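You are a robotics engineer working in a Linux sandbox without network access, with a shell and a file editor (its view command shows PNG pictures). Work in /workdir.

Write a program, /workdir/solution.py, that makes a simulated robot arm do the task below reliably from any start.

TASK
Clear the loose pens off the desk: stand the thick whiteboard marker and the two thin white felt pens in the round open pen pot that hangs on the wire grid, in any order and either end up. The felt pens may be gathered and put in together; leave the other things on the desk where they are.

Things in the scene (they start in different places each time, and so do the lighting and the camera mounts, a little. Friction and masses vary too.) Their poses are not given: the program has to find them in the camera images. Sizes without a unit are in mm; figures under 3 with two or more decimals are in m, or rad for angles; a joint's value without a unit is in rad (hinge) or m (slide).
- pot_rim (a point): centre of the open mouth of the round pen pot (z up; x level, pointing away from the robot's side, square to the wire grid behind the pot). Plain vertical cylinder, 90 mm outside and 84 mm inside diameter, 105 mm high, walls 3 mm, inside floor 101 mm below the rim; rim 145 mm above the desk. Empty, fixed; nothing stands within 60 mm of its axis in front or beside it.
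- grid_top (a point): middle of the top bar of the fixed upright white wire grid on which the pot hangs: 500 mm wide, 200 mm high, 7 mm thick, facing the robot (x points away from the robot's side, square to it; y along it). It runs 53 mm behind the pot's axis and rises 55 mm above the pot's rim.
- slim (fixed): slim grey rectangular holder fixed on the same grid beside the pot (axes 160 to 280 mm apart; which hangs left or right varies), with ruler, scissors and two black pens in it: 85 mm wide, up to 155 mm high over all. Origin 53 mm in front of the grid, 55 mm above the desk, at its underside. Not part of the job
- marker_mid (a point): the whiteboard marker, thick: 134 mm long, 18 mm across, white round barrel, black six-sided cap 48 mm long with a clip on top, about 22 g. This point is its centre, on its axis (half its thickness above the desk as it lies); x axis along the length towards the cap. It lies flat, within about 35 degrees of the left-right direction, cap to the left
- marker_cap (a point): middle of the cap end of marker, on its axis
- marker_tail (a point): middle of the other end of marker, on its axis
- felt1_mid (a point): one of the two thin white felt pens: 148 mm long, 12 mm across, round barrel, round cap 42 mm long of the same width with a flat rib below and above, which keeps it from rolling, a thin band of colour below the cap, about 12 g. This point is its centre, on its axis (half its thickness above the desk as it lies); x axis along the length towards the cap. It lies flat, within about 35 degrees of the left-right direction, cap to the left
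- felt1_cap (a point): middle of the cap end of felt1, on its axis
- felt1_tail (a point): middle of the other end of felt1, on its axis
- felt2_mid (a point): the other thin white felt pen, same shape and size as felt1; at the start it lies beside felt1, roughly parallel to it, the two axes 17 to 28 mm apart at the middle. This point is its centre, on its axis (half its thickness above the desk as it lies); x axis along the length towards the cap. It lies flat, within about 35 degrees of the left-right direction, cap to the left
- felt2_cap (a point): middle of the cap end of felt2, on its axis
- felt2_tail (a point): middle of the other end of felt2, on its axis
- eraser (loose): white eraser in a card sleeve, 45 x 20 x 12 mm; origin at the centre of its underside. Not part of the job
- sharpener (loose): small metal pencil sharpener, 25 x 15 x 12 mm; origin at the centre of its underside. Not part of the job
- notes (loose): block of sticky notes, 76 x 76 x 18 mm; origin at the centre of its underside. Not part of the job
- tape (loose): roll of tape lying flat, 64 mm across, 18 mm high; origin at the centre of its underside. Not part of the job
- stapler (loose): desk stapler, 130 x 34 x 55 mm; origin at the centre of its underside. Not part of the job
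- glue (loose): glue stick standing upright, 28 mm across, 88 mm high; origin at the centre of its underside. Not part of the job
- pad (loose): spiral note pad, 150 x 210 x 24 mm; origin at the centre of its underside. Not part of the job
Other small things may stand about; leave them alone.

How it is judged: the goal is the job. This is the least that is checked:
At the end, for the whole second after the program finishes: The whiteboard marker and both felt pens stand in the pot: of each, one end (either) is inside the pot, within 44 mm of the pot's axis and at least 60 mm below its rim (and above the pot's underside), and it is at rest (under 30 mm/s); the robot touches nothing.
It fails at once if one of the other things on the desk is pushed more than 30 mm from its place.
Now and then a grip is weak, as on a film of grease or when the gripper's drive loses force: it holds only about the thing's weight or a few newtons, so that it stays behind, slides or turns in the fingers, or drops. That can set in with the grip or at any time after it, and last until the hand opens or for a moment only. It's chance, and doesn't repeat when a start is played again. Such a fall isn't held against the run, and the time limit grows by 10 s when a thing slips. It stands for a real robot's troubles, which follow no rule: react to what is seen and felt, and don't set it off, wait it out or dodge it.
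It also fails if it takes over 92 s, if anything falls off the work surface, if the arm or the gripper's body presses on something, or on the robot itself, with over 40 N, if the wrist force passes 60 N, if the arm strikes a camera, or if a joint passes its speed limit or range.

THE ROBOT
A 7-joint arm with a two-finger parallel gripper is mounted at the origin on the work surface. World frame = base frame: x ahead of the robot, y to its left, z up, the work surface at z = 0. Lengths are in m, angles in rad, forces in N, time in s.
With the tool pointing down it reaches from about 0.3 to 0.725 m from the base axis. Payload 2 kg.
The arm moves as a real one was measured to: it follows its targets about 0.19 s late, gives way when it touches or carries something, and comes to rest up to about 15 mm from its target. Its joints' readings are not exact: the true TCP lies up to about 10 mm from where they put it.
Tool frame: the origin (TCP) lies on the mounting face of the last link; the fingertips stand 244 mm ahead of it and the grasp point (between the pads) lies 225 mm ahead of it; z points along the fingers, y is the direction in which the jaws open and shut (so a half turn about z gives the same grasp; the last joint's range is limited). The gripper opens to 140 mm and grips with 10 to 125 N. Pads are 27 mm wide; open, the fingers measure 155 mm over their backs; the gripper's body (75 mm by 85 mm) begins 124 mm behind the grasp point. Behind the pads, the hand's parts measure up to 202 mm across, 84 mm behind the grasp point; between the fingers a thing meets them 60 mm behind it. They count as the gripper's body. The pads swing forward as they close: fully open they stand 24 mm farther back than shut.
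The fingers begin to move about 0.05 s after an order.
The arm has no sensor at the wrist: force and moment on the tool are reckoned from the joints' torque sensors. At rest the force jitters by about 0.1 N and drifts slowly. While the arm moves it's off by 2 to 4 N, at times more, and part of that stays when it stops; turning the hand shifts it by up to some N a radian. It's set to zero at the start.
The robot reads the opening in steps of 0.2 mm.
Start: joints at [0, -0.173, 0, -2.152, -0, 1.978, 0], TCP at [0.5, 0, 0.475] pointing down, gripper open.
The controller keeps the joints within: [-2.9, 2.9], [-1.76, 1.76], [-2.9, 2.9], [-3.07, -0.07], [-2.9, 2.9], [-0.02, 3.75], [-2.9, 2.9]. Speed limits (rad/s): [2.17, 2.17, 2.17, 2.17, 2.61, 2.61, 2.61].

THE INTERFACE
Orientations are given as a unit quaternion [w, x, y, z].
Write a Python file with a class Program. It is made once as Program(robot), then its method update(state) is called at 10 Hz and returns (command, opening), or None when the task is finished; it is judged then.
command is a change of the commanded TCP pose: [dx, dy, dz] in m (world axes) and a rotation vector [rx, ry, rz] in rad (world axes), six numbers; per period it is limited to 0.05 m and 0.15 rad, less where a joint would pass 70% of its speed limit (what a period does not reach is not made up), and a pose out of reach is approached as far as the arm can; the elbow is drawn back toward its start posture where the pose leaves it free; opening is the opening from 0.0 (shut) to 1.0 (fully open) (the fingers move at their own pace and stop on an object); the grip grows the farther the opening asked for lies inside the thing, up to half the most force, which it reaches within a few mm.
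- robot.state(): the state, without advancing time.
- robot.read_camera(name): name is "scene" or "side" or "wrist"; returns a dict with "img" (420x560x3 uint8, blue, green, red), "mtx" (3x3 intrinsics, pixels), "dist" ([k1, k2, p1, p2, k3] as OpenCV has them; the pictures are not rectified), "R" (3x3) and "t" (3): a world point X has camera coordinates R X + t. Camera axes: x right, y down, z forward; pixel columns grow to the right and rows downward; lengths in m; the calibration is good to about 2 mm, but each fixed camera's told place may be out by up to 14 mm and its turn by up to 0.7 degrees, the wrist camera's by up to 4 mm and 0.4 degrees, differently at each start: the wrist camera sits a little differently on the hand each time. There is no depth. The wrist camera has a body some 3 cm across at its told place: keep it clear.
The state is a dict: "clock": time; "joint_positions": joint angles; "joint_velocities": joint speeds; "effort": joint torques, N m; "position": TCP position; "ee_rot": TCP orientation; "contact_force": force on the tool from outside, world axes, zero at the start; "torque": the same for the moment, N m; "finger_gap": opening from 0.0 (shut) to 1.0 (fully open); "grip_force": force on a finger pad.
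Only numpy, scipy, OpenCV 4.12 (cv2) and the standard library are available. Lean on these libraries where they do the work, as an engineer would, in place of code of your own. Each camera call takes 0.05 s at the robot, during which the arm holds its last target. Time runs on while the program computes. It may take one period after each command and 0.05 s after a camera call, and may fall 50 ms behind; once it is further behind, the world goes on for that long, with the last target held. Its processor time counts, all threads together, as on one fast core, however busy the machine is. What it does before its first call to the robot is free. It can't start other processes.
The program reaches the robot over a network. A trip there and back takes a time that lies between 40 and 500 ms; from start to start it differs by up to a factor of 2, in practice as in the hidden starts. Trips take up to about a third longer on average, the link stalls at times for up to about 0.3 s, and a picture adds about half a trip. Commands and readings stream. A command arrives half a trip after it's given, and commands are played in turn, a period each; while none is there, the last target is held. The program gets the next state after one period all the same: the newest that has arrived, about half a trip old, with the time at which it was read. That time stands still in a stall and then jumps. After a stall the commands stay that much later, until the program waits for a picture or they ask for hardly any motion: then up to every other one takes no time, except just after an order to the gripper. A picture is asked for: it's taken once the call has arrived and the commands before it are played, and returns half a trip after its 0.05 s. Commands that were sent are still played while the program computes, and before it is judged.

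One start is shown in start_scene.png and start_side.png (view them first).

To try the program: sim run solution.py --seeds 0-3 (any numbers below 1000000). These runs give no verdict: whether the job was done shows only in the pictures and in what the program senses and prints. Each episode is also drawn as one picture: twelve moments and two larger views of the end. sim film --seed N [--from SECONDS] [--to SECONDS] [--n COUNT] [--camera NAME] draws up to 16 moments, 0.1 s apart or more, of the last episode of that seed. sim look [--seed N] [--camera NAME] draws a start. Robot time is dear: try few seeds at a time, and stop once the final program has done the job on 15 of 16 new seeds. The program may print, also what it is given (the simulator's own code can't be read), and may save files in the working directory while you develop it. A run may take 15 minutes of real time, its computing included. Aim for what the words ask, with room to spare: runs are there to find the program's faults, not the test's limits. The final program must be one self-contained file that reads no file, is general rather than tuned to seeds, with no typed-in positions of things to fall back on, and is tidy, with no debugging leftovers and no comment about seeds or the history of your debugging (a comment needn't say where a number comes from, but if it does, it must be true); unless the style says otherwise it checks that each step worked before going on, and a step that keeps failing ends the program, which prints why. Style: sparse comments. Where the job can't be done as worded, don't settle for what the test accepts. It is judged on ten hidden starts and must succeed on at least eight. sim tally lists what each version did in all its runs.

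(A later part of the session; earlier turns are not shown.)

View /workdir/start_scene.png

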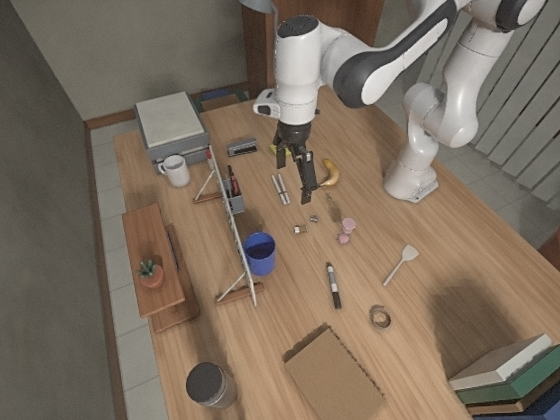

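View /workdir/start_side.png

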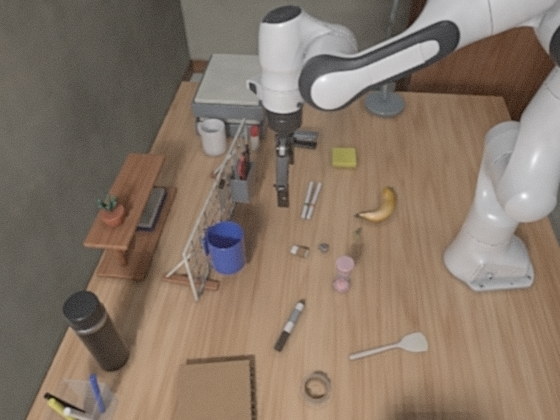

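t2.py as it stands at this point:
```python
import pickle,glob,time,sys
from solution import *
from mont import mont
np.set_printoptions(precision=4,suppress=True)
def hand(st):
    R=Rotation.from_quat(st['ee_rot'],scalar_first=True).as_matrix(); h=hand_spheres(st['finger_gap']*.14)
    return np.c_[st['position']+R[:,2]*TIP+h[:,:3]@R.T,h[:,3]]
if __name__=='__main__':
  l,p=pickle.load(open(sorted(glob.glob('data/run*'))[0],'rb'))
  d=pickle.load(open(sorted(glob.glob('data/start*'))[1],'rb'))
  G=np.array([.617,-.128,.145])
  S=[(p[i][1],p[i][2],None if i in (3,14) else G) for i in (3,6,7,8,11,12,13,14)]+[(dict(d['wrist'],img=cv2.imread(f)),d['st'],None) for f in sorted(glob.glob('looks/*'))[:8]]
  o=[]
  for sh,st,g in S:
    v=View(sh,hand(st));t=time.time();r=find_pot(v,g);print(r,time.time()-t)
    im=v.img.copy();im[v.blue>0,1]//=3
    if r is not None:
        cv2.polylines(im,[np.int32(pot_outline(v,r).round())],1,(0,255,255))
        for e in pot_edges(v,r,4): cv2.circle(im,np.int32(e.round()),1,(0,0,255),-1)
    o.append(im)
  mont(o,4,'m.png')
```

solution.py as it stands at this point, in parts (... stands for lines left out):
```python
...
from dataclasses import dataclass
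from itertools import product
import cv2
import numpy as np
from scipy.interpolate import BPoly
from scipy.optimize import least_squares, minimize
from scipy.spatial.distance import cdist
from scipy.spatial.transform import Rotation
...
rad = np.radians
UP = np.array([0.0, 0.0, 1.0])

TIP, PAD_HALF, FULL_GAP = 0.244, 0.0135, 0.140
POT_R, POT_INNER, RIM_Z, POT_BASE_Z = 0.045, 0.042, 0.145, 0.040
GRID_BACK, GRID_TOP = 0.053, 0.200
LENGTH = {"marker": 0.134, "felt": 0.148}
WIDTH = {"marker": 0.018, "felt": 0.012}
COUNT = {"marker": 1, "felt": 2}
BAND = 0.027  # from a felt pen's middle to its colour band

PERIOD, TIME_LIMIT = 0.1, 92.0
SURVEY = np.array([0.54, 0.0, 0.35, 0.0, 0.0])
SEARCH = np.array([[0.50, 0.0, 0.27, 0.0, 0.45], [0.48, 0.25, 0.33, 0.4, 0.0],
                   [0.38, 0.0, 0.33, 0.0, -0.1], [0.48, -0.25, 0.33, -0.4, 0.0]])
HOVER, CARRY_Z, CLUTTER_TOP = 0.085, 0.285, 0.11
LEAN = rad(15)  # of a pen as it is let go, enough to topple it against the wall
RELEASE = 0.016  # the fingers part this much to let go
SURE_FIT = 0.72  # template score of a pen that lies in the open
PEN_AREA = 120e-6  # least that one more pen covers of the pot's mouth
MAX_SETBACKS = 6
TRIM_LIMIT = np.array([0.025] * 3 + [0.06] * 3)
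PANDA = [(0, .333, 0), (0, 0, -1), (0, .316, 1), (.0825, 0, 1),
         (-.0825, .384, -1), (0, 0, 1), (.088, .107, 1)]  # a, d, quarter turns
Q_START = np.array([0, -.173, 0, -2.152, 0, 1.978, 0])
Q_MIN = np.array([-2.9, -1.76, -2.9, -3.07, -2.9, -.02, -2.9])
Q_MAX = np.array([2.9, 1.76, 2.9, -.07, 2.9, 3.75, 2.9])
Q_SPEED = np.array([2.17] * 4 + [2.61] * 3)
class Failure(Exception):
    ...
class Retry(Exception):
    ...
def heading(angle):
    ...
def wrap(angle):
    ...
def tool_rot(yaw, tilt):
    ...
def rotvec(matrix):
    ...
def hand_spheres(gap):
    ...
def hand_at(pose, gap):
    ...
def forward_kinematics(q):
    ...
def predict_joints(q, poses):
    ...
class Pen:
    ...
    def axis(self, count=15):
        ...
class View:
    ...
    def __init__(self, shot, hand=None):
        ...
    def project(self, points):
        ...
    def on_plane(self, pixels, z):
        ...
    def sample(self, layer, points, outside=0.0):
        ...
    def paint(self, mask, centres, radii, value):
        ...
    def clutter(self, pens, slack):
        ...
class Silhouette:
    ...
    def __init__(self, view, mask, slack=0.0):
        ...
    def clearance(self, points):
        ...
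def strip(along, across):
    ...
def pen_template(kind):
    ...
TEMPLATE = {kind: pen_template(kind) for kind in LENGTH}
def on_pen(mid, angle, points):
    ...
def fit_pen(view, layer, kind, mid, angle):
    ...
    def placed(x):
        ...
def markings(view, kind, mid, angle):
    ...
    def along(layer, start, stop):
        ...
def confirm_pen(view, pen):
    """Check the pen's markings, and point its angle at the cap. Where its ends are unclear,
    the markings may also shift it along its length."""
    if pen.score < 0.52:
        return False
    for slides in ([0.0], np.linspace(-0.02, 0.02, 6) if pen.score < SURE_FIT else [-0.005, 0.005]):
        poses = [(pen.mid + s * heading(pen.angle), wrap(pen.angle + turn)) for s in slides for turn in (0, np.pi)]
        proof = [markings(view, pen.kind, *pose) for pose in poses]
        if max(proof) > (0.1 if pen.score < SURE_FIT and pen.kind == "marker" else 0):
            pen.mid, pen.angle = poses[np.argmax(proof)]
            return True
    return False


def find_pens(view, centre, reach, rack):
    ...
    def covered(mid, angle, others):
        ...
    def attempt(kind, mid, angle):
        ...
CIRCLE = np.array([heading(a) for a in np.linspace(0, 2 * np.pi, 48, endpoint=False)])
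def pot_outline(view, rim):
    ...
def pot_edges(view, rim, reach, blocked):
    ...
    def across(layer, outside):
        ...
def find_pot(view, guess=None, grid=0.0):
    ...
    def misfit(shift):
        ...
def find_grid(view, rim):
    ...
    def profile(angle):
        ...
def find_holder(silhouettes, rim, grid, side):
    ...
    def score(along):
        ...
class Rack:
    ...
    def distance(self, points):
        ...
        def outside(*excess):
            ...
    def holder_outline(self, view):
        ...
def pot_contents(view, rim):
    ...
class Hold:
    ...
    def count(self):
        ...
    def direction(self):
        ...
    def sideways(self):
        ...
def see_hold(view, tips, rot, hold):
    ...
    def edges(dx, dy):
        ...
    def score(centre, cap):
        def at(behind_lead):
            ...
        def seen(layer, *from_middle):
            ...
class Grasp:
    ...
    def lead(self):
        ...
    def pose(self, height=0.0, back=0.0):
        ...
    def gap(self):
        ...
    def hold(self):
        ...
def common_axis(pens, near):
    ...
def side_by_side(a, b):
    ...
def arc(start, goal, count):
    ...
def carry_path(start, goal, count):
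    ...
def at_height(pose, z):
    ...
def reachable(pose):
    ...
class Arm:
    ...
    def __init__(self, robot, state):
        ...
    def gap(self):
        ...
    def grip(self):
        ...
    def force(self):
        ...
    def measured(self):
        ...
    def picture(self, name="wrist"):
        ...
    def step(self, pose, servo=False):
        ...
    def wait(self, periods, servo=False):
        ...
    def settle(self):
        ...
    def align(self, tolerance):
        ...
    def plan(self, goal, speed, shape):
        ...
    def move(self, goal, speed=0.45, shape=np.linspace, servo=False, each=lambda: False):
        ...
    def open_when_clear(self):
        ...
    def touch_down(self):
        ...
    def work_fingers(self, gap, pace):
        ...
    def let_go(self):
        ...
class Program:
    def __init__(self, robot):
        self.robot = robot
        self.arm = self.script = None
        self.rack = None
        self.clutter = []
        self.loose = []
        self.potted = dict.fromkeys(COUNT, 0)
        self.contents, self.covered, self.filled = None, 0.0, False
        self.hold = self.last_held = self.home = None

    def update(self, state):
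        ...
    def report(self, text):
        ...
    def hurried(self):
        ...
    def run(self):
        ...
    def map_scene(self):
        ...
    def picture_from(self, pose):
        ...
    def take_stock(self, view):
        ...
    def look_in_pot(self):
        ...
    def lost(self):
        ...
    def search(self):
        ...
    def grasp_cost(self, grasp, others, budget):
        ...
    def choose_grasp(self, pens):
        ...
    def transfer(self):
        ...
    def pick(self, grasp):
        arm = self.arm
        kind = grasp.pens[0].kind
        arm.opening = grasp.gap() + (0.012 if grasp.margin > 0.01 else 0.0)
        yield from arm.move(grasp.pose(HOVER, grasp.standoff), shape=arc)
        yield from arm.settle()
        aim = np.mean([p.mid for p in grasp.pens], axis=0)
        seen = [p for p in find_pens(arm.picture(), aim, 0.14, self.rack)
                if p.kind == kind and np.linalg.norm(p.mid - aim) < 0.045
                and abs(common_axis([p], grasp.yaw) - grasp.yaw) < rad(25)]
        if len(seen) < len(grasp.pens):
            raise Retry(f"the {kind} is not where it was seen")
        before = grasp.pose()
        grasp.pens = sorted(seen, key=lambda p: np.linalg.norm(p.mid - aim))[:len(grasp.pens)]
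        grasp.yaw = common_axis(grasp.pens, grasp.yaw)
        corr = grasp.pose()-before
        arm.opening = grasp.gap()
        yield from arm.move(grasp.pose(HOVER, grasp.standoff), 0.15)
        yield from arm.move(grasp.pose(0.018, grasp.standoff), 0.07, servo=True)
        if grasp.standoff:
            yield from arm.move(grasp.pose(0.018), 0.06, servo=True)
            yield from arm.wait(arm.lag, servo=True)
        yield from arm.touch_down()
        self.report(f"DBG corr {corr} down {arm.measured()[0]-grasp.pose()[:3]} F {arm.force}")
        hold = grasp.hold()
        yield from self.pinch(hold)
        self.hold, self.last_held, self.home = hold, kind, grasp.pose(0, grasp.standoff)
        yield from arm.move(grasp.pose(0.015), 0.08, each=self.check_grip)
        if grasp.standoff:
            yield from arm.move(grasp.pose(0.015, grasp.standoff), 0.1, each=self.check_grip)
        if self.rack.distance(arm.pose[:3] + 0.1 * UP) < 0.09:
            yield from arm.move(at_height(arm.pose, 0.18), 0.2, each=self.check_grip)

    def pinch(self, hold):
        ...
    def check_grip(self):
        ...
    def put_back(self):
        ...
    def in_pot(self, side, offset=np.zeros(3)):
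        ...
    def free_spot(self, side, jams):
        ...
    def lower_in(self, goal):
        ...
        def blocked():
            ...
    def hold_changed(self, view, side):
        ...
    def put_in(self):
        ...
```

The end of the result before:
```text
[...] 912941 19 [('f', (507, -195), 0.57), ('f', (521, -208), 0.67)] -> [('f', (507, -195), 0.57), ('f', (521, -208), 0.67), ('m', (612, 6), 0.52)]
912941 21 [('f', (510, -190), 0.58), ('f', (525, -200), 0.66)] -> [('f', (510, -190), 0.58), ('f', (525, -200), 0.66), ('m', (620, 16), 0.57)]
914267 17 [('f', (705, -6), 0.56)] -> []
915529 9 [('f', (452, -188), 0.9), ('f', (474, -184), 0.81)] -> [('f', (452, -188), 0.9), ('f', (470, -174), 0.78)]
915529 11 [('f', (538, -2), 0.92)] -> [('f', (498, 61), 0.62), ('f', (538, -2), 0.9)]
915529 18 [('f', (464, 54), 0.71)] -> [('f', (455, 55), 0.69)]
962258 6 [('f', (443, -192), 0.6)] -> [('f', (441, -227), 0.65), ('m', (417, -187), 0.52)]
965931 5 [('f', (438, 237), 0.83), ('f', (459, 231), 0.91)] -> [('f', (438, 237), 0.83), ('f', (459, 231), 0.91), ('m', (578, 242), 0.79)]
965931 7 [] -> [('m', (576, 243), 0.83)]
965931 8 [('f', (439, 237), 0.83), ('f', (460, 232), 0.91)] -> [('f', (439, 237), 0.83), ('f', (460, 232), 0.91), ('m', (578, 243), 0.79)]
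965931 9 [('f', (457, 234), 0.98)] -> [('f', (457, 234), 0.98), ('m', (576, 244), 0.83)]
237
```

```bash
cd /workdir; cat > t12.py <<'E'
from t2 import *
D=[]
for f in sorted(glob.glob('data/run*')):
    l,p=pickle.load(open(f,'rb'));v=View(p[3][1],hand(p[3][2]));r=find_pot(v);rack=Rack(r,0,.25*-np.sign(r[1]))
    for q in find_pens(v,np.array([.5,0]),.4,rack):
        if q.kind=='felt':
            u=np.linspace(.01,.045,36);w=np.maximum(v.sample(v.vivid,on_pen(q.mid,q.angle,strip(u,[0])))-.03,0);D.append(w@u/w.sum())
print(np.mean(D),np.std(D),np.min(D),np.max(D))
l,p=pickle.load(open('data/run_179921912941.pkl','rb'))
V=[View(x[1],hand(x[2]) if x[0]=='wrist' else None) for x in p[:8]];r=find_pot(V[3]);g,sd=find_grid(V[3],r)
P=Program(None);P.rack=Rack(r,g,find_holder([Silhouette(v,v.clutter([],0)) for v in V[:4]],r,g,sd))
P.clutter=[Silhouette(v,v.clutter([],k),k) for v,k in zip(V[:4],(.01,.01,.003,.003))]
P.take_stock(V[5]);t=time.time();G=P.choose_grasp([q for q in P.loose if q.kind=='marker']);print(P.rack,G,time.time()-t)
rng=np.random.default_rng(0);ok=0;bad=[];T=[]
for i in range(80):
    a=rng.uniform(-np.pi,np.pi);m=r*[1,1,0]+[rng.uniform(-.12,.04),rng.uniform(-.15,.2),.009];pen=Pen('marker',m,a)
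    if ((pen.axis()-r)@heading(g)).max()>.04: continue
    P.loose=[pen];t=time.time();G=P.choose_grasp([pen]);T.append(time.time()-t)
    if G is None: bad.append(np.r_[(m-r)[:2]*1e3,np.degrees(a)%180].round())
    else: ok+=1
print(ok,bad,max(T))
E
python3 t12.py
```

```text
0.025552157571771095 0.0005148006544639481 0.02417789602125541 0.026422444626151044
Rack(rim=array([ 0.6187, -0.0423,  0.1486]), angle=np.float64(-0.0916297857297023), holder=np.float64(0.195)) Grasp(pens=[Pen(kind='marker', mid=array([0.6128, 0.0085, 0.009 ]), angle=np.float64(0.432486264163884), score=np.float64(0.5375135715903957))], yaw=np.float64(-2.7091063894259086), tilt=np.float64(-0.6108652381980153), shift=0.055, margin=0.016, standoff=0.05) 0.27584362030029297
51 [array([18., 40., 63.]), array([  20., -130.,   86.]), array([-30., -49., 111.]), array([-106.,  194.,    8.])] 1.1053440570831299
```

```bash
cd /workdir; python3 - <<'E'
exec(open('ed.py').read())
sub("BAND = 0.027","BAND = 0.0255")
sub("    if pen.score < 0.52:\n","    if pen.score < (0.52 if pen.kind == \"marker\" else 0.48):\n")
sub("""            pen.mid, pen.angle = poses[np.argmax(proof)]
""","""            pen.mid, pen.angle = poses[np.argmax(proof)]
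            if pen.kind == "felt":
                points = strip(BAND + np.linspace(-0.012, 0.012, 25), [-0.002, 0.002])
                colour = np.maximum(view.sample(view.vivid, on_pen(pen.mid, pen.angle, points)) - 0.03, 1e-6)
                pen.mid = pen.mid + (np.average(points[:, 0], weights=colour) - BAND) * heading(pen.angle)
""")
rep("        if len(seen) < len(grasp.pens):","        arm.opening = grasp.gap()\n",'''        before = grasp.pose()  # DBG
        if len(seen) >= len(grasp.pens):
            grasp.pens = sorted(seen, key=lambda p: np.linalg.norm(p.mid - aim))[:len(grasp.pens)]
            grasp.yaw = common_axis(grasp.pens, grasp.yaw)
        elif self.missed is None or np.linalg.norm(self.missed - aim) > 0.015:
            self.missed = aim  # if it shows in this place again, the view from above is trusted
            raise Retry(f"the {kind} is not where it was seen")
        corr = grasp.pose()-before  # DBG
''')
sub("self.hold = self.last_held = self.home = None","self.hold = self.last_held = self.home = self.missed = None")
save()
E
cp solution.py work.py; grep -v DBG work.py > solution.py; cat solution.py
```

```text
"""Stand the marker and the two felt pens in the pot that hangs on the wire grid.

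A pose is [x, y, z, yaw, tilt] of the point between the fingertips. A pen is
pinched with the hand leaning along it, so that leaning the other way over the
pot brings it upright.
"""
from dataclasses import dataclass
from itertools import product

import cv2
import numpy as np
from scipy.interpolate import BPoly
from scipy.optimize import least_squares, minimize
from scipy.spatial.distance import cdist
from scipy.spatial.transform import Rotation

cv2.setNumThreads(1)
rad = np.radians
UP = np.array([0.0, 0.0, 1.0])

TIP, PAD_HALF, FULL_GAP = 0.244, 0.0135, 0.140
POT_R, POT_INNER, RIM_Z, POT_BASE_Z = 0.045, 0.042, 0.145, 0.040
GRID_BACK, GRID_TOP = 0.053, 0.200
LENGTH = {"marker": 0.134, "felt": 0.148}
WIDTH = {"marker": 0.018, "felt": 0.012}
COUNT = {"marker": 1, "felt": 2}
BAND = 0.0255  # from a felt pen's middle to its colour band

PERIOD, TIME_LIMIT = 0.1, 92.0
SURVEY = np.array([0.54, 0.0, 0.35, 0.0, 0.0])
SEARCH = np.array([[0.50, 0.0, 0.27, 0.0, 0.45], [0.48, 0.25, 0.33, 0.4, 0.0],
                   [0.38, 0.0, 0.33, 0.0, -0.1], [0.48, -0.25, 0.33, -0.4, 0.0]])
HOVER, CARRY_Z, CLUTTER_TOP = 0.085, 0.285, 0.11
LEAN = rad(15)  # of a pen as it is let go, enough to topple it against the wall
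RELEASE = 0.016  # the fingers part this much to let go
SURE_FIT = 0.72  # template score of a pen that lies in the open
PEN_AREA = 120e-6  # least that one more pen covers of the pot's mouth
MAX_SETBACKS = 6
TRIM_LIMIT = np.array([0.025] * 3 + [0.06] * 3)

PANDA = [(0, .333, 0), (0, 0, -1), (0, .316, 1), (.0825, 0, 1),
         (-.0825, .384, -1), (0, 0, 1), (.088, .107, 1)]  # a, d, quarter turns
Q_START = np.array([0, -.173, 0, -2.152, 0, 1.978, 0])
Q_MIN = np.array([-2.9, -1.76, -2.9, -3.07, -2.9, -.02, -2.9])
Q_MAX = np.array([2.9, 1.76, 2.9, -.07, 2.9, 3.75, 2.9])
Q_SPEED = np.array([2.17] * 4 + [2.61] * 3)


class Failure(Exception):
    """The job cannot be finished."""


class Retry(Exception):
    """This attempt failed; look again and start over."""


def heading(angle):
    return np.array([np.cos(angle), np.sin(angle), 0.0])


def wrap(angle):
    return (angle + np.pi) % (2 * np.pi) - np.pi


def tool_rot(yaw, tilt):
    """Positive tilt swings the fingers towards heading(yaw), away from the camera."""
    h, s, c = heading(yaw), np.sin(tilt), np.cos(tilt)
    return np.column_stack([c * h + s * UP, [h[1], -h[0], 0.0], s * h - c * UP])


def rotvec(matrix):
    return cv2.Rodrigues(matrix)[0].ravel()


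def hand_spheres(gap):
    """Rows of x, y, z, radius in the tool frame, measured from the shut fingertips."""
    g = 500 * gap
    back = 100 * (1 - np.sqrt(1 - (g / 100 - .05) ** 2))
    finger = [(g + 4, -6 - back, 6), (g + 4, -18 - back, 7), (g + 5, -32 - back, 8),
              (g + 7, -46 - back, 10), (g + 12, -62 - back, 13), (g + 19, -80 - back, 14),
              (.7 * g + 30, -106 - .7 * back, 15), (.35 * g + 43, -135, 15), (54, -165, 15),
              (.6 * g + 10, -112 - .6 * back, 12), (.3 * g + 12, -140, 12)]
    rows = [(x, side * y, z, r) for y, z, r in finger for side in (-1, 1) for x in (-8, 8)]
    rows += [(0, 0, -185, 48), (0, 0, -230, 48), (0, 0, -290, 60), (0, 0, -360, 65),
             (-81, 0, -224, 25), (55, 55, -275, 35), (55, -55, -275, 35)]
    return np.array(rows) / 1000


def hand_at(pose, gap):
    spheres = hand_spheres(gap)
    return np.c_[pose[:3] + spheres[:, :3] @ tool_rot(*pose[3:]).T, spheres[:, 3]]


def forward_kinematics(q):
    frame, axes, origins = np.eye(4), [], []
    for (a, d, sa), angle in zip(PANDA, q):
        c, s, ca = np.cos(angle), np.sin(angle), 1 - abs(sa)
        frame = frame @ np.array([[c, -s, 0, a], [s * ca, c * ca, -sa, -sa * d],
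                                  [s * sa, c * sa, ca, ca * d], [0, 0, 0, 1]])
        axes.append(frame[:3, 2])
        origins.append(frame[:3, 3])
    axes, tcp = np.array(axes), frame[:3, 3]
    return tcp, frame[:3, :3], np.vstack([np.cross(axes, tcp - origins).T, axes.T])


def predict_joints(q, poses):
    """Joint path that a controller with a lazy elbow takes through the poses."""
    path = [np.asarray(q)]
    for pose in poses:
        q, rot = path[-1], tool_rot(*pose[3:])
        for _ in range(2):
            tcp, now, jac = forward_kinematics(q)
            error = np.r_[pose[:3] - TIP * rot[:, 2] - tcp, rotvec(rot @ now.T)]
            pull = 0.01 * (Q_START - q)
            q = q + pull + jac.T @ np.linalg.solve(jac @ jac.T + 1e-3 * np.eye(6), error - jac @ pull)
        path.append(q)
    return np.array(path)


@dataclass(eq=False)
class Pen:
    kind: str
    mid: np.ndarray
    angle: float
    score: float = 0.0

    def axis(self, count=15):
        return self.mid + np.outer(np.linspace(-.5, .5, count), LENGTH[self.kind] * heading(self.angle))


class View:
    """A calibrated picture. The desk's wood is warm in light and in shadow; the pens are not."""

    def __init__(self, shot, hand=None):
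        self.img = shot["img"]
        self.K, self.dist = np.array(shot["mtx"]), np.array(shot["dist"], float)
        self.R, self.t = np.array(shot["R"]), np.array(shot["t"])
        self.eye = -self.R.T @ self.t
        self.log = np.log(cv2.GaussianBlur(self.img.astype(np.float32), (0, 0), 0.8) + 4)
        b, g, r = cv2.split(self.log)
        self.warm, self.green, light = r - b, g - (r + b) / 2, (r + g + b) / 3
        self.hidden = np.zeros(b.shape, np.uint8)
        if hand is not None:
            self.paint(self.hidden, hand[:, :3], hand[:, 3] + 0.004, 1)
        wood = (self.warm > 0.18) & (self.hidden == 0)
        self.wood = float(np.median(self.warm[wood])) if wood.any() else 0.3
        self.light = light - (float(np.median(light[wood])) if wood.any() else light.mean())
        self.blue = np.uint8((self.warm < -0.03) & (self.warm + 3 * self.green < -0.1) & (self.green < 0.01)
                             & (self.hidden == 0))
        self.grey = np.clip((self.wood - self.warm) / self.wood * 1.6 - 0.35, 0, 1)
        self.grey *= (self.warm > -0.2) & (self.hidden == 0)
        self.vivid = np.maximum(self.warm - self.wood, 2 * self.green)

    def project(self, points):
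        cam = np.asarray(points) @ self.R.T + self.t
        depth = np.maximum(cam[..., 2], 1e-3)
        xy = cam[..., :2] / depth[..., None]
        r2 = np.minimum((xy ** 2).sum(-1, keepdims=True), 1.5)
        xy = xy * (1 + self.dist[0] * r2 + self.dist[1] * r2 ** 2)
        return xy * self.K.diagonal()[:2] + self.K[:2, 2], depth

    def on_plane(self, pixels, z):
        xy = cv2.undistortPoints(np.float64(pixels).reshape(-1, 1, 2), self.K, self.dist)[:, 0]
        rays = np.c_[xy, np.ones(len(xy))] @ self.R
        return self.eye + rays * ((z - self.eye[2]) / np.minimum(rays[:, 2:], -0.05))

    def sample(self, layer, points, outside=0.0):
        uv = np.float32(self.project(points)[0])
        values = cv2.remap(layer, uv.reshape(-1, uv.shape[-2], 2), None, cv2.INTER_LINEAR,
                           borderValue=outside)
        return values.reshape(uv.shape[:-1] + layer.shape[2:])

    def paint(self, mask, centres, radii, value):
        uv, depth = self.project(centres)
        for (u, v), d, r in zip(uv, depth, np.broadcast_to(radii, depth.shape)):
            if d > 2 * r and d > 0.06:
                cv2.circle(mask, (round(u), round(v)), round(self.K[0, 0] * r / d), value, -1)

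    def clutter(self, pens, slack):
        """Mask of all that is neither bare desk nor one of the pens."""
        mask = np.uint8((abs(self.warm - self.wood) > 0.1) | (abs(self.green) > 0.045) | (self.light < -1.2))
        for pen in pens:
            self.paint(mask, pen.axis(30), WIDTH[pen.kind] / 2 + 0.003 + slack, 0)
        mask = cv2.morphologyEx(mask, cv2.MORPH_OPEN, np.ones((2, 2), np.uint8)) | self.hidden
        mask[[0, -1]] = mask[:, [0, -1]] = 1
        return mask


class Silhouette:
    """A lower bound, from one view, on how far points are from the things in a mask."""

    def __init__(self, view, mask, slack=0.0):
        self.view, self.slack = view, slack
        self.pixels = cv2.distanceTransform(1 - mask, cv2.DIST_L2, 3)

    def clearance(self, points):
        scale = self.view.project(points)[1] / self.view.K[0, 0]
        return self.view.sample(self.pixels, points) * scale - self.slack


def strip(along, across):
    return np.stack(np.meshgrid(along, across), -1).reshape(-1, 2)


def pen_template(kind):
    """Sample points (along, across) on a pen, beside it and beyond its ends, with their weights."""
    half, r = LENGTH[kind] / 2, WIDTH[kind] / 2
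    along, core = np.linspace(-half + .003, half - .003, 28), np.linspace(-r + .002, r - .002, 3)
    parts = [(strip(along, core), 1.0), (strip(along, [-r - .0025, r + .0025]), -0.5),
             (strip([-half - .006, -half - .003, half + .003, half + .006], core), -0.3)]
    return np.vstack([p for p, _ in parts]), np.concatenate([np.full(len(p), w / len(p)) for p, w in parts])


TEMPLATE = {kind: pen_template(kind) for kind in LENGTH}


def on_pen(mid, angle, points):
    return mid + points @ np.array([heading(angle), heading(angle + np.pi / 2)])


def fit_pen(view, layer, kind, mid, angle):
    points, weights = TEMPLATE[kind]
    mid = np.r_[mid[:2], WIDTH[kind] / 2]

    def placed(x):
        return mid + x[0] * heading(angle) + x[1] * heading(angle + np.pi / 2), angle + 15 * x[2]

    simplex = np.vstack([np.zeros(3), np.diag([.006, .002, .002])])
    fit = minimize(lambda x: -weights @ view.sample(layer, on_pen(*placed(x), points)), np.zeros(3),
                   method="Nelder-Mead", options=dict(xatol=3e-4, fatol=2e-3, maxfev=100, initial_simplex=simplex))
    return Pen(kind, *placed(fit.x), -fit.fun)


def markings(view, kind, mid, angle):
    """Positive if a pen with its cap towards `angle` shows the markings of its kind."""
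    def along(layer, start, stop):
        return view.sample(layer, on_pen(mid, angle, strip(np.linspace(start, stop, 12), [-.003, 0, .003])))

    tail, label, neck, cap = (np.median(along(view.light, *span)) for span in
                              ((-.058, -.048), (-.036, -.010), (.003, .013), (.036, .062)))
    if kind == "marker":
        return min(tail - label - 0.08, neck - label - 0.15, neck - cap - 0.25, label - cap + 0.2, neck + 0.6)
    band = np.sort(along(view.vivid, BAND - .007, BAND + .007))[-6]
    return min(band - 0.06, 0.7 - abs(label - cap), max(label, cap) + 0.5)


def confirm_pen(view, pen):
    """Check the pen's markings, and point its angle at the cap. Where its ends are unclear,
    the markings may also shift it along its length."""
    if pen.score < (0.52 if pen.kind == "marker" else 0.48):
        return False
    for slides in ([0.0], np.linspace(-0.02, 0.02, 6) if pen.score < SURE_FIT else [-0.005, 0.005]):
        poses = [(pen.mid + s * heading(pen.angle), wrap(pen.angle + turn)) for s in slides for turn in (0, np.pi)]
        proof = [markings(view, pen.kind, *pose) for pose in poses]
        if max(proof) > (0.1 if pen.score < SURE_FIT and pen.kind == "marker" else 0):
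            pen.mid, pen.angle = poses[np.argmax(proof)]
            if pen.kind == "felt":
                points = strip(BAND + np.linspace(-0.012, 0.012, 25), [-0.002, 0.002])
                colour = np.maximum(view.sample(view.vivid, on_pen(pen.mid, pen.angle, points)) - 0.03, 1e-6)
                pen.mid = pen.mid + (np.average(points[:, 0], weights=colour) - BAND) * heading(pen.angle)
            return True
    return False


def find_pens(view, centre, reach, rack):
    """Pens lying within reach of centre: a bar filter proposes, the template and the markings decide."""
    unknown = view.hidden.copy()
    for outline in (pot_outline(view, rack.rim), rack.holder_outline(view)):
        cv2.fillConvexPoly(unknown, np.int32(outline.round()), 1)
    layer = np.where(unknown, np.float32(0.35), view.grey)
    cell = 0.0025
    n = 2 * int(reach / cell) + 1
    ticks = (np.arange(n) - n // 2) * cell
    xs, ys = np.meshgrid(centre[0] + ticks, centre[1] + ticks)
    plan = view.sample(layer, np.dstack([xs, ys, np.full_like(xs, 0.007)]))
    proposals = []
    for degrees in range(0, 180, 5):
        turn = cv2.getRotationMatrix2D((n // 2, n // 2), degrees, 1)
        turned = cv2.warpAffine(plan, turn, (n, n))
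        bar, end = cv2.blur(turned, (55, 3)), cv2.blur(turned, (3, 3))
        score = (bar - 0.25 * (np.roll(bar, 5, 0) + np.roll(bar, -5, 0))
                 - 0.15 * (np.roll(end, 33, 1) + np.roll(end, -33, 1)))
        peaks = (score > 0.45) & (score >= cv2.dilate(score, np.ones((5, 25), np.uint8)))
        for row, col in np.argwhere(peaks):
            mid = on_pen(np.r_[centre[:2], 0], rad(degrees), np.array([ticks[col], ticks[row]]))
            proposals.append((score[row, col], mid, rad(degrees)))

    def covered(mid, angle, others):
        line = Pen("marker", mid, angle).axis()[:, None, :2]
        return any((np.linalg.norm(line - o.axis(40)[:, :2], axis=2).min(1) < 0.008).mean() > 0.5 for o in others)

    def attempt(kind, mid, angle):
        pen = fit_pen(view, layer, kind, mid, angle)
        found = np.hypot(*pen.mid[:2]) < 0.8 and confirm_pen(view, pen) and not covered(pen.mid, pen.angle, pens)
        if found:
            pens.append(pen)
        return found

    pens, tried = [], []
    for _, mid, angle in sorted(proposals, key=lambda p: -p[0])[:60]:
        if len(tried) < 12 and not covered(mid, angle, pens + tried):
            tried.append(Pen("felt", mid, angle))
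            if not attempt("marker", mid, angle):
                attempt("felt", mid, angle)
    felts = [p for p in pens if p.kind == "felt"]
    if len(felts) == 1:  # the other may lie right against it
        for side in (-1, 1):
            attempt("felt", felts[0].mid + side * 0.013 * heading(felts[0].angle + np.pi / 2), felts[0].angle)
    return pens


CIRCLE = np.array([heading(a) for a in np.linspace(0, 2 * np.pi, 48, endpoint=False)])


def pot_outline(view, rim):
    ring = rim + POT_R * CIRCLE
    uv = view.project(np.vstack([ring, ring - (RIM_Z - POT_BASE_Z) * UP]))[0]
    return cv2.convexHull(np.float32(uv))


def pot_edges(view, rim, reach, blocked):
    """Where blue ends, within `reach` pixels across the expected outline of the pot."""
    corners = pot_outline(view, rim)[:, 0]
    corners = np.vstack([corners, corners[:1]])
    run = np.r_[0, np.cumsum(np.linalg.norm(np.diff(corners, axis=0), axis=1))]
    ticks = np.linspace(0, run[-1], 120, endpoint=False)
    points = np.column_stack([np.interp(ticks, run, column) for column in corners.T])
    normals = (np.roll(points, -1, 0) - np.roll(points, 1, 0))[:, ::-1] * [1, -1]
    normals /= np.linalg.norm(normals, axis=1, keepdims=True)
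    rays = np.float32(points[:, None] + np.arange(-reach - 3, reach + 3.1, 0.5)[:, None] * normals[:, None])

    def across(layer, outside):
        return cv2.remap(np.float32(layer), rays, None, cv2.INTER_LINEAR, borderValue=outside)
< truncated lines 334-770 >
...       else:
            raise Failure("cannot find the pot")
        angle, side = find_grid(view, rim)
        holder = find_holder([Silhouette(v, v.clutter([], 0)) for v in views + [view]], rim, angle, side)
        self.rack = Rack(rim, angle, holder)
        self.take_stock(view)
        self.clutter += [Silhouette(v, v.clutter(self.loose, slack), slack)
                         for v, slack in zip(views, (0.01, 0.01, 0.003))]

    def picture_from(self, pose):
        arm = self.arm
        yield from arm.move(pose, shape=arc, each=arm.open_when_clear)
        yield from arm.settle()
        return arm.picture()

    def take_stock(self, view):
        """Note the pens and the clutter in a picture."""
        pens = find_pens(view, view.on_plane([[280, 170]], 0)[0], 0.45, self.rack)
        self.clutter.append(Silhouette(view, view.clutter(pens, 0.003), 0.003))
        known = list(self.loose)
        for pen in sorted(pens, key=lambda p: -p.score):
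            twins = [p for p in known if p.kind == pen.kind and np.linalg.norm(p.mid - pen.mid) < 0.03]
            if twins:
                known.remove(min(twins, key=lambda p: np.linalg.norm(p.mid - pen.mid)))
            elif sum(p.kind == pen.kind for p in self.loose) < COUNT[pen.kind]:
                if pen.kind in self.lost() or pen.score > SURE_FIT:
                    self.loose.append(pen)

    def look_in_pot(self):
        """Felt pens are counted by their bands, the marker by how much more of the mouth is covered."""
        yaw = np.clip(self.arm.pose[3], -1.0, 1.0)
        view = yield from self.picture_from(np.r_[(self.rack.rim - 0.005 * heading(yaw))[:2], 0.275, yaw, rad(-4)])
        rim = find_pot(view, self.rack.rim, self.rack.angle)
        rim = self.rack.rim if rim is None else rim
        mask, area, bands = pot_contents(view, rim)
        filled, self.covered = area - self.covered > PEN_AREA, area
        self.contents = (Silhouette(view, mask), rim) if area > PEN_AREA else None
        if bands > self.potted["felt"]:
            self.potted["felt"] = bands
        elif filled and self.last_held == "marker" and "marker" in self.lost():
            self.potted["marker"] = 1
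        self.take_stock(view)
        self.filled = bool(self.lost()) and (self.filled or filled)

    def lost(self):
        """Kinds of the pens that are neither on the desk nor known to be in the pot."""
        lost = []
        for kind, total in COUNT.items():
            rest = total - sum(p.kind == kind for p in self.loose)
            self.potted[kind] = min(self.potted[kind], rest)
            lost += [kind] * (rest - self.potted[kind])
        return lost

    def search(self):
        """Account for every pen afresh."""
        if self.hold:
            yield from self.put_back()
        self.loose = []
        self.take_stock((yield from self.picture_from(SURVEY)))
        if not self.lost():
            return
        yield from self.look_in_pot()
        for pose in SEARCH:
            if not self.lost() or self.filled and self.hurried():
                break
            self.take_stock((yield from self.picture_from(pose)))
        lost = self.lost()
        if lost and not self.loose:
            raise Failure(f"cannot see the {' or the '.join(lost)}"
                          + (", though it may be hidden in the pot" if self.filled else ""))

    # Picking up

    def grasp_cost(self, grasp, others, budget):
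        """Grows as the hand, or the lifted pens, come near the fixtures, the clutter or other pens."""
        heights = np.array([0.01, 0.03, 0.055, HOVER, 0.12, 0.16, 0.2])
        poses = [grasp.pose(h, grasp.standoff) for h in heights] + [grasp.pose(0.018, grasp.standoff / 2)]
        shut = len(grasp.pens) * WIDTH[grasp.pens[0].kind]
        hand = np.vstack([hand_at(p, grasp.gap()) for p in poses]
                         + [hand_at(grasp.pose(), gap) for gap in np.linspace(shut, grasp.gap(), 3)])
        points, radii = hand[:, :3], hand[:, 3]
        lifted = (np.vstack([p.axis() for p in grasp.pens]) - grasp.standoff * grasp.lead()
                  + heights[:, None, None] * UP)
        fixed = min((self.rack.distance(points) - radii).min(), self.rack.distance(lifted).min() - 0.005)
        cost = 500 * max(0, 0.012 - fixed) + 80 * max(0, 0.025 - fixed)
        if fixed < -0.004 or cost > budget:
            return np.inf
        free = np.max([s.clearance(points) for s in self.clutter] + [points[:, 2] - CLUTTER_TOP], axis=0)
        cost += 400 * max(0, 0.004 - (free - radii).min())
        for pen in others:
            free = cdist(points, pen.axis(40)).min(1) - WIDTH[pen.kind] / 2
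            cost += 800 * max(0, 0.004 - (free - radii).min())
        return cost

    def choose_grasp(self, pens):
        others = [p for p in self.loose if p not in pens]
        axis = common_axis(pens, pens[0].angle)
        options = []
        for yaw, tilt, shift, margin, standoff in product(
                (wrap(axis), wrap(axis + np.pi)), (-35, -24, -48, 35, 24, 48),
                (0.003, 0.02, 0.038, 0.055, -0.012), (0.016, 0.008), (0.0, 0.05, 0.1)):
            cost = (abs(abs(tilt) - 35) / 6 + 4 * (tilt > 0) + 80 * abs(shift) + 2 * (margin < 0.01)
                    + 50 * standoff + 0.4 * abs(yaw))
            options.append((cost, Grasp(pens, yaw, rad(tilt), shift, margin, standoff)))
        lowest, best = np.inf, None
        for cost, grasp in sorted(options, key=lambda o: o[0]):
            if cost >= lowest:
                break
            cost += self.grasp_cost(grasp, others, lowest - cost)
            if cost < lowest and reachable(grasp.pose()):
                lowest, best = cost, grasp
        return best

    def transfer(self):
        groups = [[p] for p in sorted(self.loose, key=lambda p: p.kind != "marker")]
        felts = [p for p in self.loose if p.kind == "felt"]
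        if len(felts) == 2 and side_by_side(*felts):
            groups.insert(len(groups) - 2, felts)
        grasp = next(filter(None, map(self.choose_grasp, groups)), None)
        if grasp is None:
            raise Failure(f"no room for the hand at the {groups[0][0].kind}")
        self.loose = [p for p in self.loose if p not in grasp.pens]
        yield from self.pick(grasp)
        yield from self.put_in()
        kind, count = self.last_held, len(grasp.pens)
        before = self.potted[kind]
        if self.hurried():
            self.potted[kind] += count
            return
        yield from self.look_in_pot()
        if self.potted[kind] < before + count:
            raise Retry(f"the {kind} is not to be seen in the pot")
        self.report(f"{count} {kind} put in")

    def pick(self, grasp):
        arm = self.arm
        kind = grasp.pens[0].kind
        arm.opening = grasp.gap() + (0.012 if grasp.margin > 0.01 else 0.0)
        yield from arm.move(grasp.pose(HOVER, grasp.standoff), shape=arc)
        yield from arm.settle()
        aim = np.mean([p.mid for p in grasp.pens], axis=0)
        seen = [p for p in find_pens(arm.picture(), aim, 0.14, self.rack)
                if p.kind == kind and np.linalg.norm(p.mid - aim) < 0.045
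                and abs(common_axis([p], grasp.yaw) - grasp.yaw) < rad(25)]
        if len(seen) >= len(grasp.pens):
            grasp.pens = sorted(seen, key=lambda p: np.linalg.norm(p.mid - aim))[:len(grasp.pens)]
            grasp.yaw = common_axis(grasp.pens, grasp.yaw)
        elif self.missed is None or np.linalg.norm(self.missed - aim) > 0.015:
            self.missed = aim  # if it shows in this place again, the view from above is trusted
            raise Retry(f"the {kind} is not where it was seen")
        arm.opening = grasp.gap()
        yield from arm.move(grasp.pose(HOVER, grasp.standoff), 0.15)
        yield from arm.move(grasp.pose(0.018, grasp.standoff), 0.07, servo=True)
        if grasp.standoff:
            yield from arm.move(grasp.pose(0.018), 0.06, servo=True)
            yield from arm.wait(arm.lag, servo=True)
        yield from arm.touch_down()
        hold = grasp.hold()
        yield from self.pinch(hold)
        self.hold, self.last_held, self.home = hold, kind, grasp.pose(0, grasp.standoff)
        yield from arm.move(grasp.pose(0.015), 0.08, each=self.check_grip)
        if grasp.standoff:
            yield from arm.move(grasp.pose(0.015, grasp.standoff), 0.1, each=self.check_grip)
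        if self.rack.distance(arm.pose[:3] + 0.1 * UP) < 0.09:
            yield from arm.move(at_height(arm.pose, 0.18), 0.2, each=self.check_grip)

    def pinch(self, hold):
        """Two pens side by side roll out of a hard grip, so they are squeezed less than one."""
        arm = self.arm
        width = hold.count * WIDTH[hold.kind]
        for again in (False, True):
            yield from arm.work_fingers(width + 0.003, 0.08)
            yield from arm.work_fingers(width - (0.004 if hold.count == 1 else 0.0022), 0.03)
            yield from arm.wait(arm.lag - 1)
            gap, grip = arm.gap, arm.grip
            fits = gap < width + 0.002
            if fits and grip > 8 and (again or grip > 12e3 * (gap - arm.opening)):
                return
            yield from arm.let_go()
            if not fits:
                break
            self.report(f"the grip on the {hold.kind} feels weak")
        raise Retry(f"no proper grip on the {hold.kind}: {grip:.0f} N at {1000 * gap:.0f} mm")

    def check_grip(self):
        if self.arm.grip < 0.5 and self.arm.gap < self.arm.opening + 0.0005:
            kind, self.hold = self.hold.kind, None
            raise Retry(f"the {kind} slipped out")

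    def put_back(self):
        """Let the held pens down where they were picked up."""
        arm, self.hold = self.arm, None
        yield from arm.move(at_height(arm.pose, CARRY_Z), 0.2)
        yield from arm.move(self.home + [0, 0, 0.04, 0, 0], 0.3, arc)
        yield from arm.settle()
        yield from arm.let_go()

    # Putting in

    def in_pot(self, side, offset=np.zeros(3)):
        """Pose at which the held pens lean deep in the pot, the hand coming from one side."""
        hold, camera_below = self.hold, -np.sign(self.home[4])
        slant = np.clip(camera_below * hold.angle - LEAN, rad(-15), rad(56))
        yaw = (np.arctan2(self.rack.rim[1], self.rack.rim[0]) + self.rack.angle) / 2 + side * rad(52)
        if camera_below < 0:
            yaw -= side * np.pi
        down = tool_rot(yaw, camera_below * slant) @ hold.direction()
        above = max(0.016, -hold.lengths.max() * down[2] - 0.085)
        tips = self.rack.rim + offset + down * (above + 0.025) / down[2] - 0.025 * UP
        return np.r_[tips, yaw, camera_below * slant]

    def free_spot(self, side, jams):
        """Offset in the pot that keeps the held pens clear of its wall and of those already in it.
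        The first pen goes towards the wall that it leans to, to leave room for the others."""
        hold, pose = self.hold, self.in_pot(side)
        rot = tool_rot(*pose[3:])
        down = rot @ hold.direction()
        shaft = np.array([pose[:3] - self.rack.rim + a * down + b * rot[:, 1]
                          for a in np.linspace(0.2, 1, 6) * hold.lengths.max() for b in hold.sideways()])
        offsets = np.vstack([r * CIRCLE[::2] for r in np.arange(0, 0.025, 0.004)])
        points = offsets[:, None] + shaft
        wall = POT_INNER - np.linalg.norm(points[..., :2], axis=-1).max(1) - WIDTH[hold.kind] / 2
        if self.contents is None:
            score = -offsets @ down
        else:
            pens = self.contents[0].clearance(self.contents[1] + points)
            score = np.minimum(wall, (pens.min(1) + pens.mean(1)) / 2) + 0.1 * wall
        score -= 10 * np.maximum(0.012 - wall, 0)
        hand = hand_at(pose, self.arm.gap + RELEASE)
        hand = hand[hand[:, 2] - hand[:, 3] < GRID_TOP + 0.005]
        towards_grid = ((hand[:, :3] - self.rack.rim) @ heading(self.rack.angle) + hand[:, 3]).max(initial=0)
        score -= 2 * np.maximum(towards_grid + offsets @ heading(self.rack.angle) - (GRID_BACK - 0.006), 0)
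        for jam in jams:
            score -= 2 * np.maximum(0.02 - np.linalg.norm(offsets - jam, axis=1), 0)
        return offsets[score.argmax()]

    def lower_in(self, goal):
        """Returns whether the pens went in deep enough to be let go."""
        arm, rest = self.arm, self.arm.force[2]

        def blocked():
            self.check_grip()
            return arm.force[2] > rest + 7 and arm.measured()[0][2] > arm.past[-arm.lag][2] + 0.012

        if (yield from arm.move(goal, 0.08, servo=True, each=blocked)):
            yield from arm.settle()
        else:
            yield from arm.move(at_height(goal, arm.measured()[0][2]), 0.2)
        return arm.measured()[0][2] - self.hold.lengths.min() < self.rack.rim[2] - 0.032

    def hold_changed(self, view, side):
        hold = self.hold
        angles, lengths = see_hold(view, *self.arm.measured(), hold)
        if abs(lengths * np.exp(1j * angles) - hold.lengths * np.exp(1j * hold.angle)).mean() < 0.013:
            return False
        self.report(f"the {hold.kind} has moved in the fingers")
        hold.angle, hold.lengths = angles.mean(), lengths
        down = tool_rot(*self.in_pot(side)[3:]) @ hold.direction()
        if np.ptp(angles) > rad(25) or down[2] > -np.cos(rad(28)) or lengths.min() < 0.045:
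            raise Retry(f"the {hold.kind} cannot go in as it is held")
        return True

    def put_in(self):
        arm, hold = self.arm, self.hold
        side = min((-1, 1), key=lambda s: abs(self.in_pot(s)[3] - arm.pose[3]))
        jams = []
        for _ in range(4):
            entry = hold.lengths.max() + RIM_Z + (0.04 if self.contents is None else 0.062)
            above = self.in_pot(side)
            yield from arm.move(at_height(above, max(CARRY_Z, entry)), 0.35, carry_path, each=self.check_grip)
            yield from arm.move(at_height(above, entry), 0.15, each=self.check_grip)
            yield from arm.settle()
            view = arm.picture()
            self.check_grip()
            rim = find_pot(view, self.rack.rim, self.rack.angle)
            if rim is not None:
                self.rack.rim = rim
            if self.hold_changed(view, side):
                continue
            offset = self.free_spot(side, jams)
            goal = self.in_pot(side, offset)
            yield from arm.move(at_height(goal, entry), 0.12, each=self.check_grip)
            yield from arm.wait(arm.lag - 1, servo=True)
            yield from arm.align(0.005)
            if (yield from self.lower_in(goal)):
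                self.hold = None
                yield from arm.let_go()
                yield from arm.move(at_height(goal, goal[2] + 0.04), 0.15)
                return
            self.report(f"the {hold.kind} met something in the pot")
            jams.append(offset)
            yield from arm.move(at_height(goal, entry), 0.15, each=self.check_grip)
        raise Retry(f"cannot get the {hold.kind} into the pot")
```

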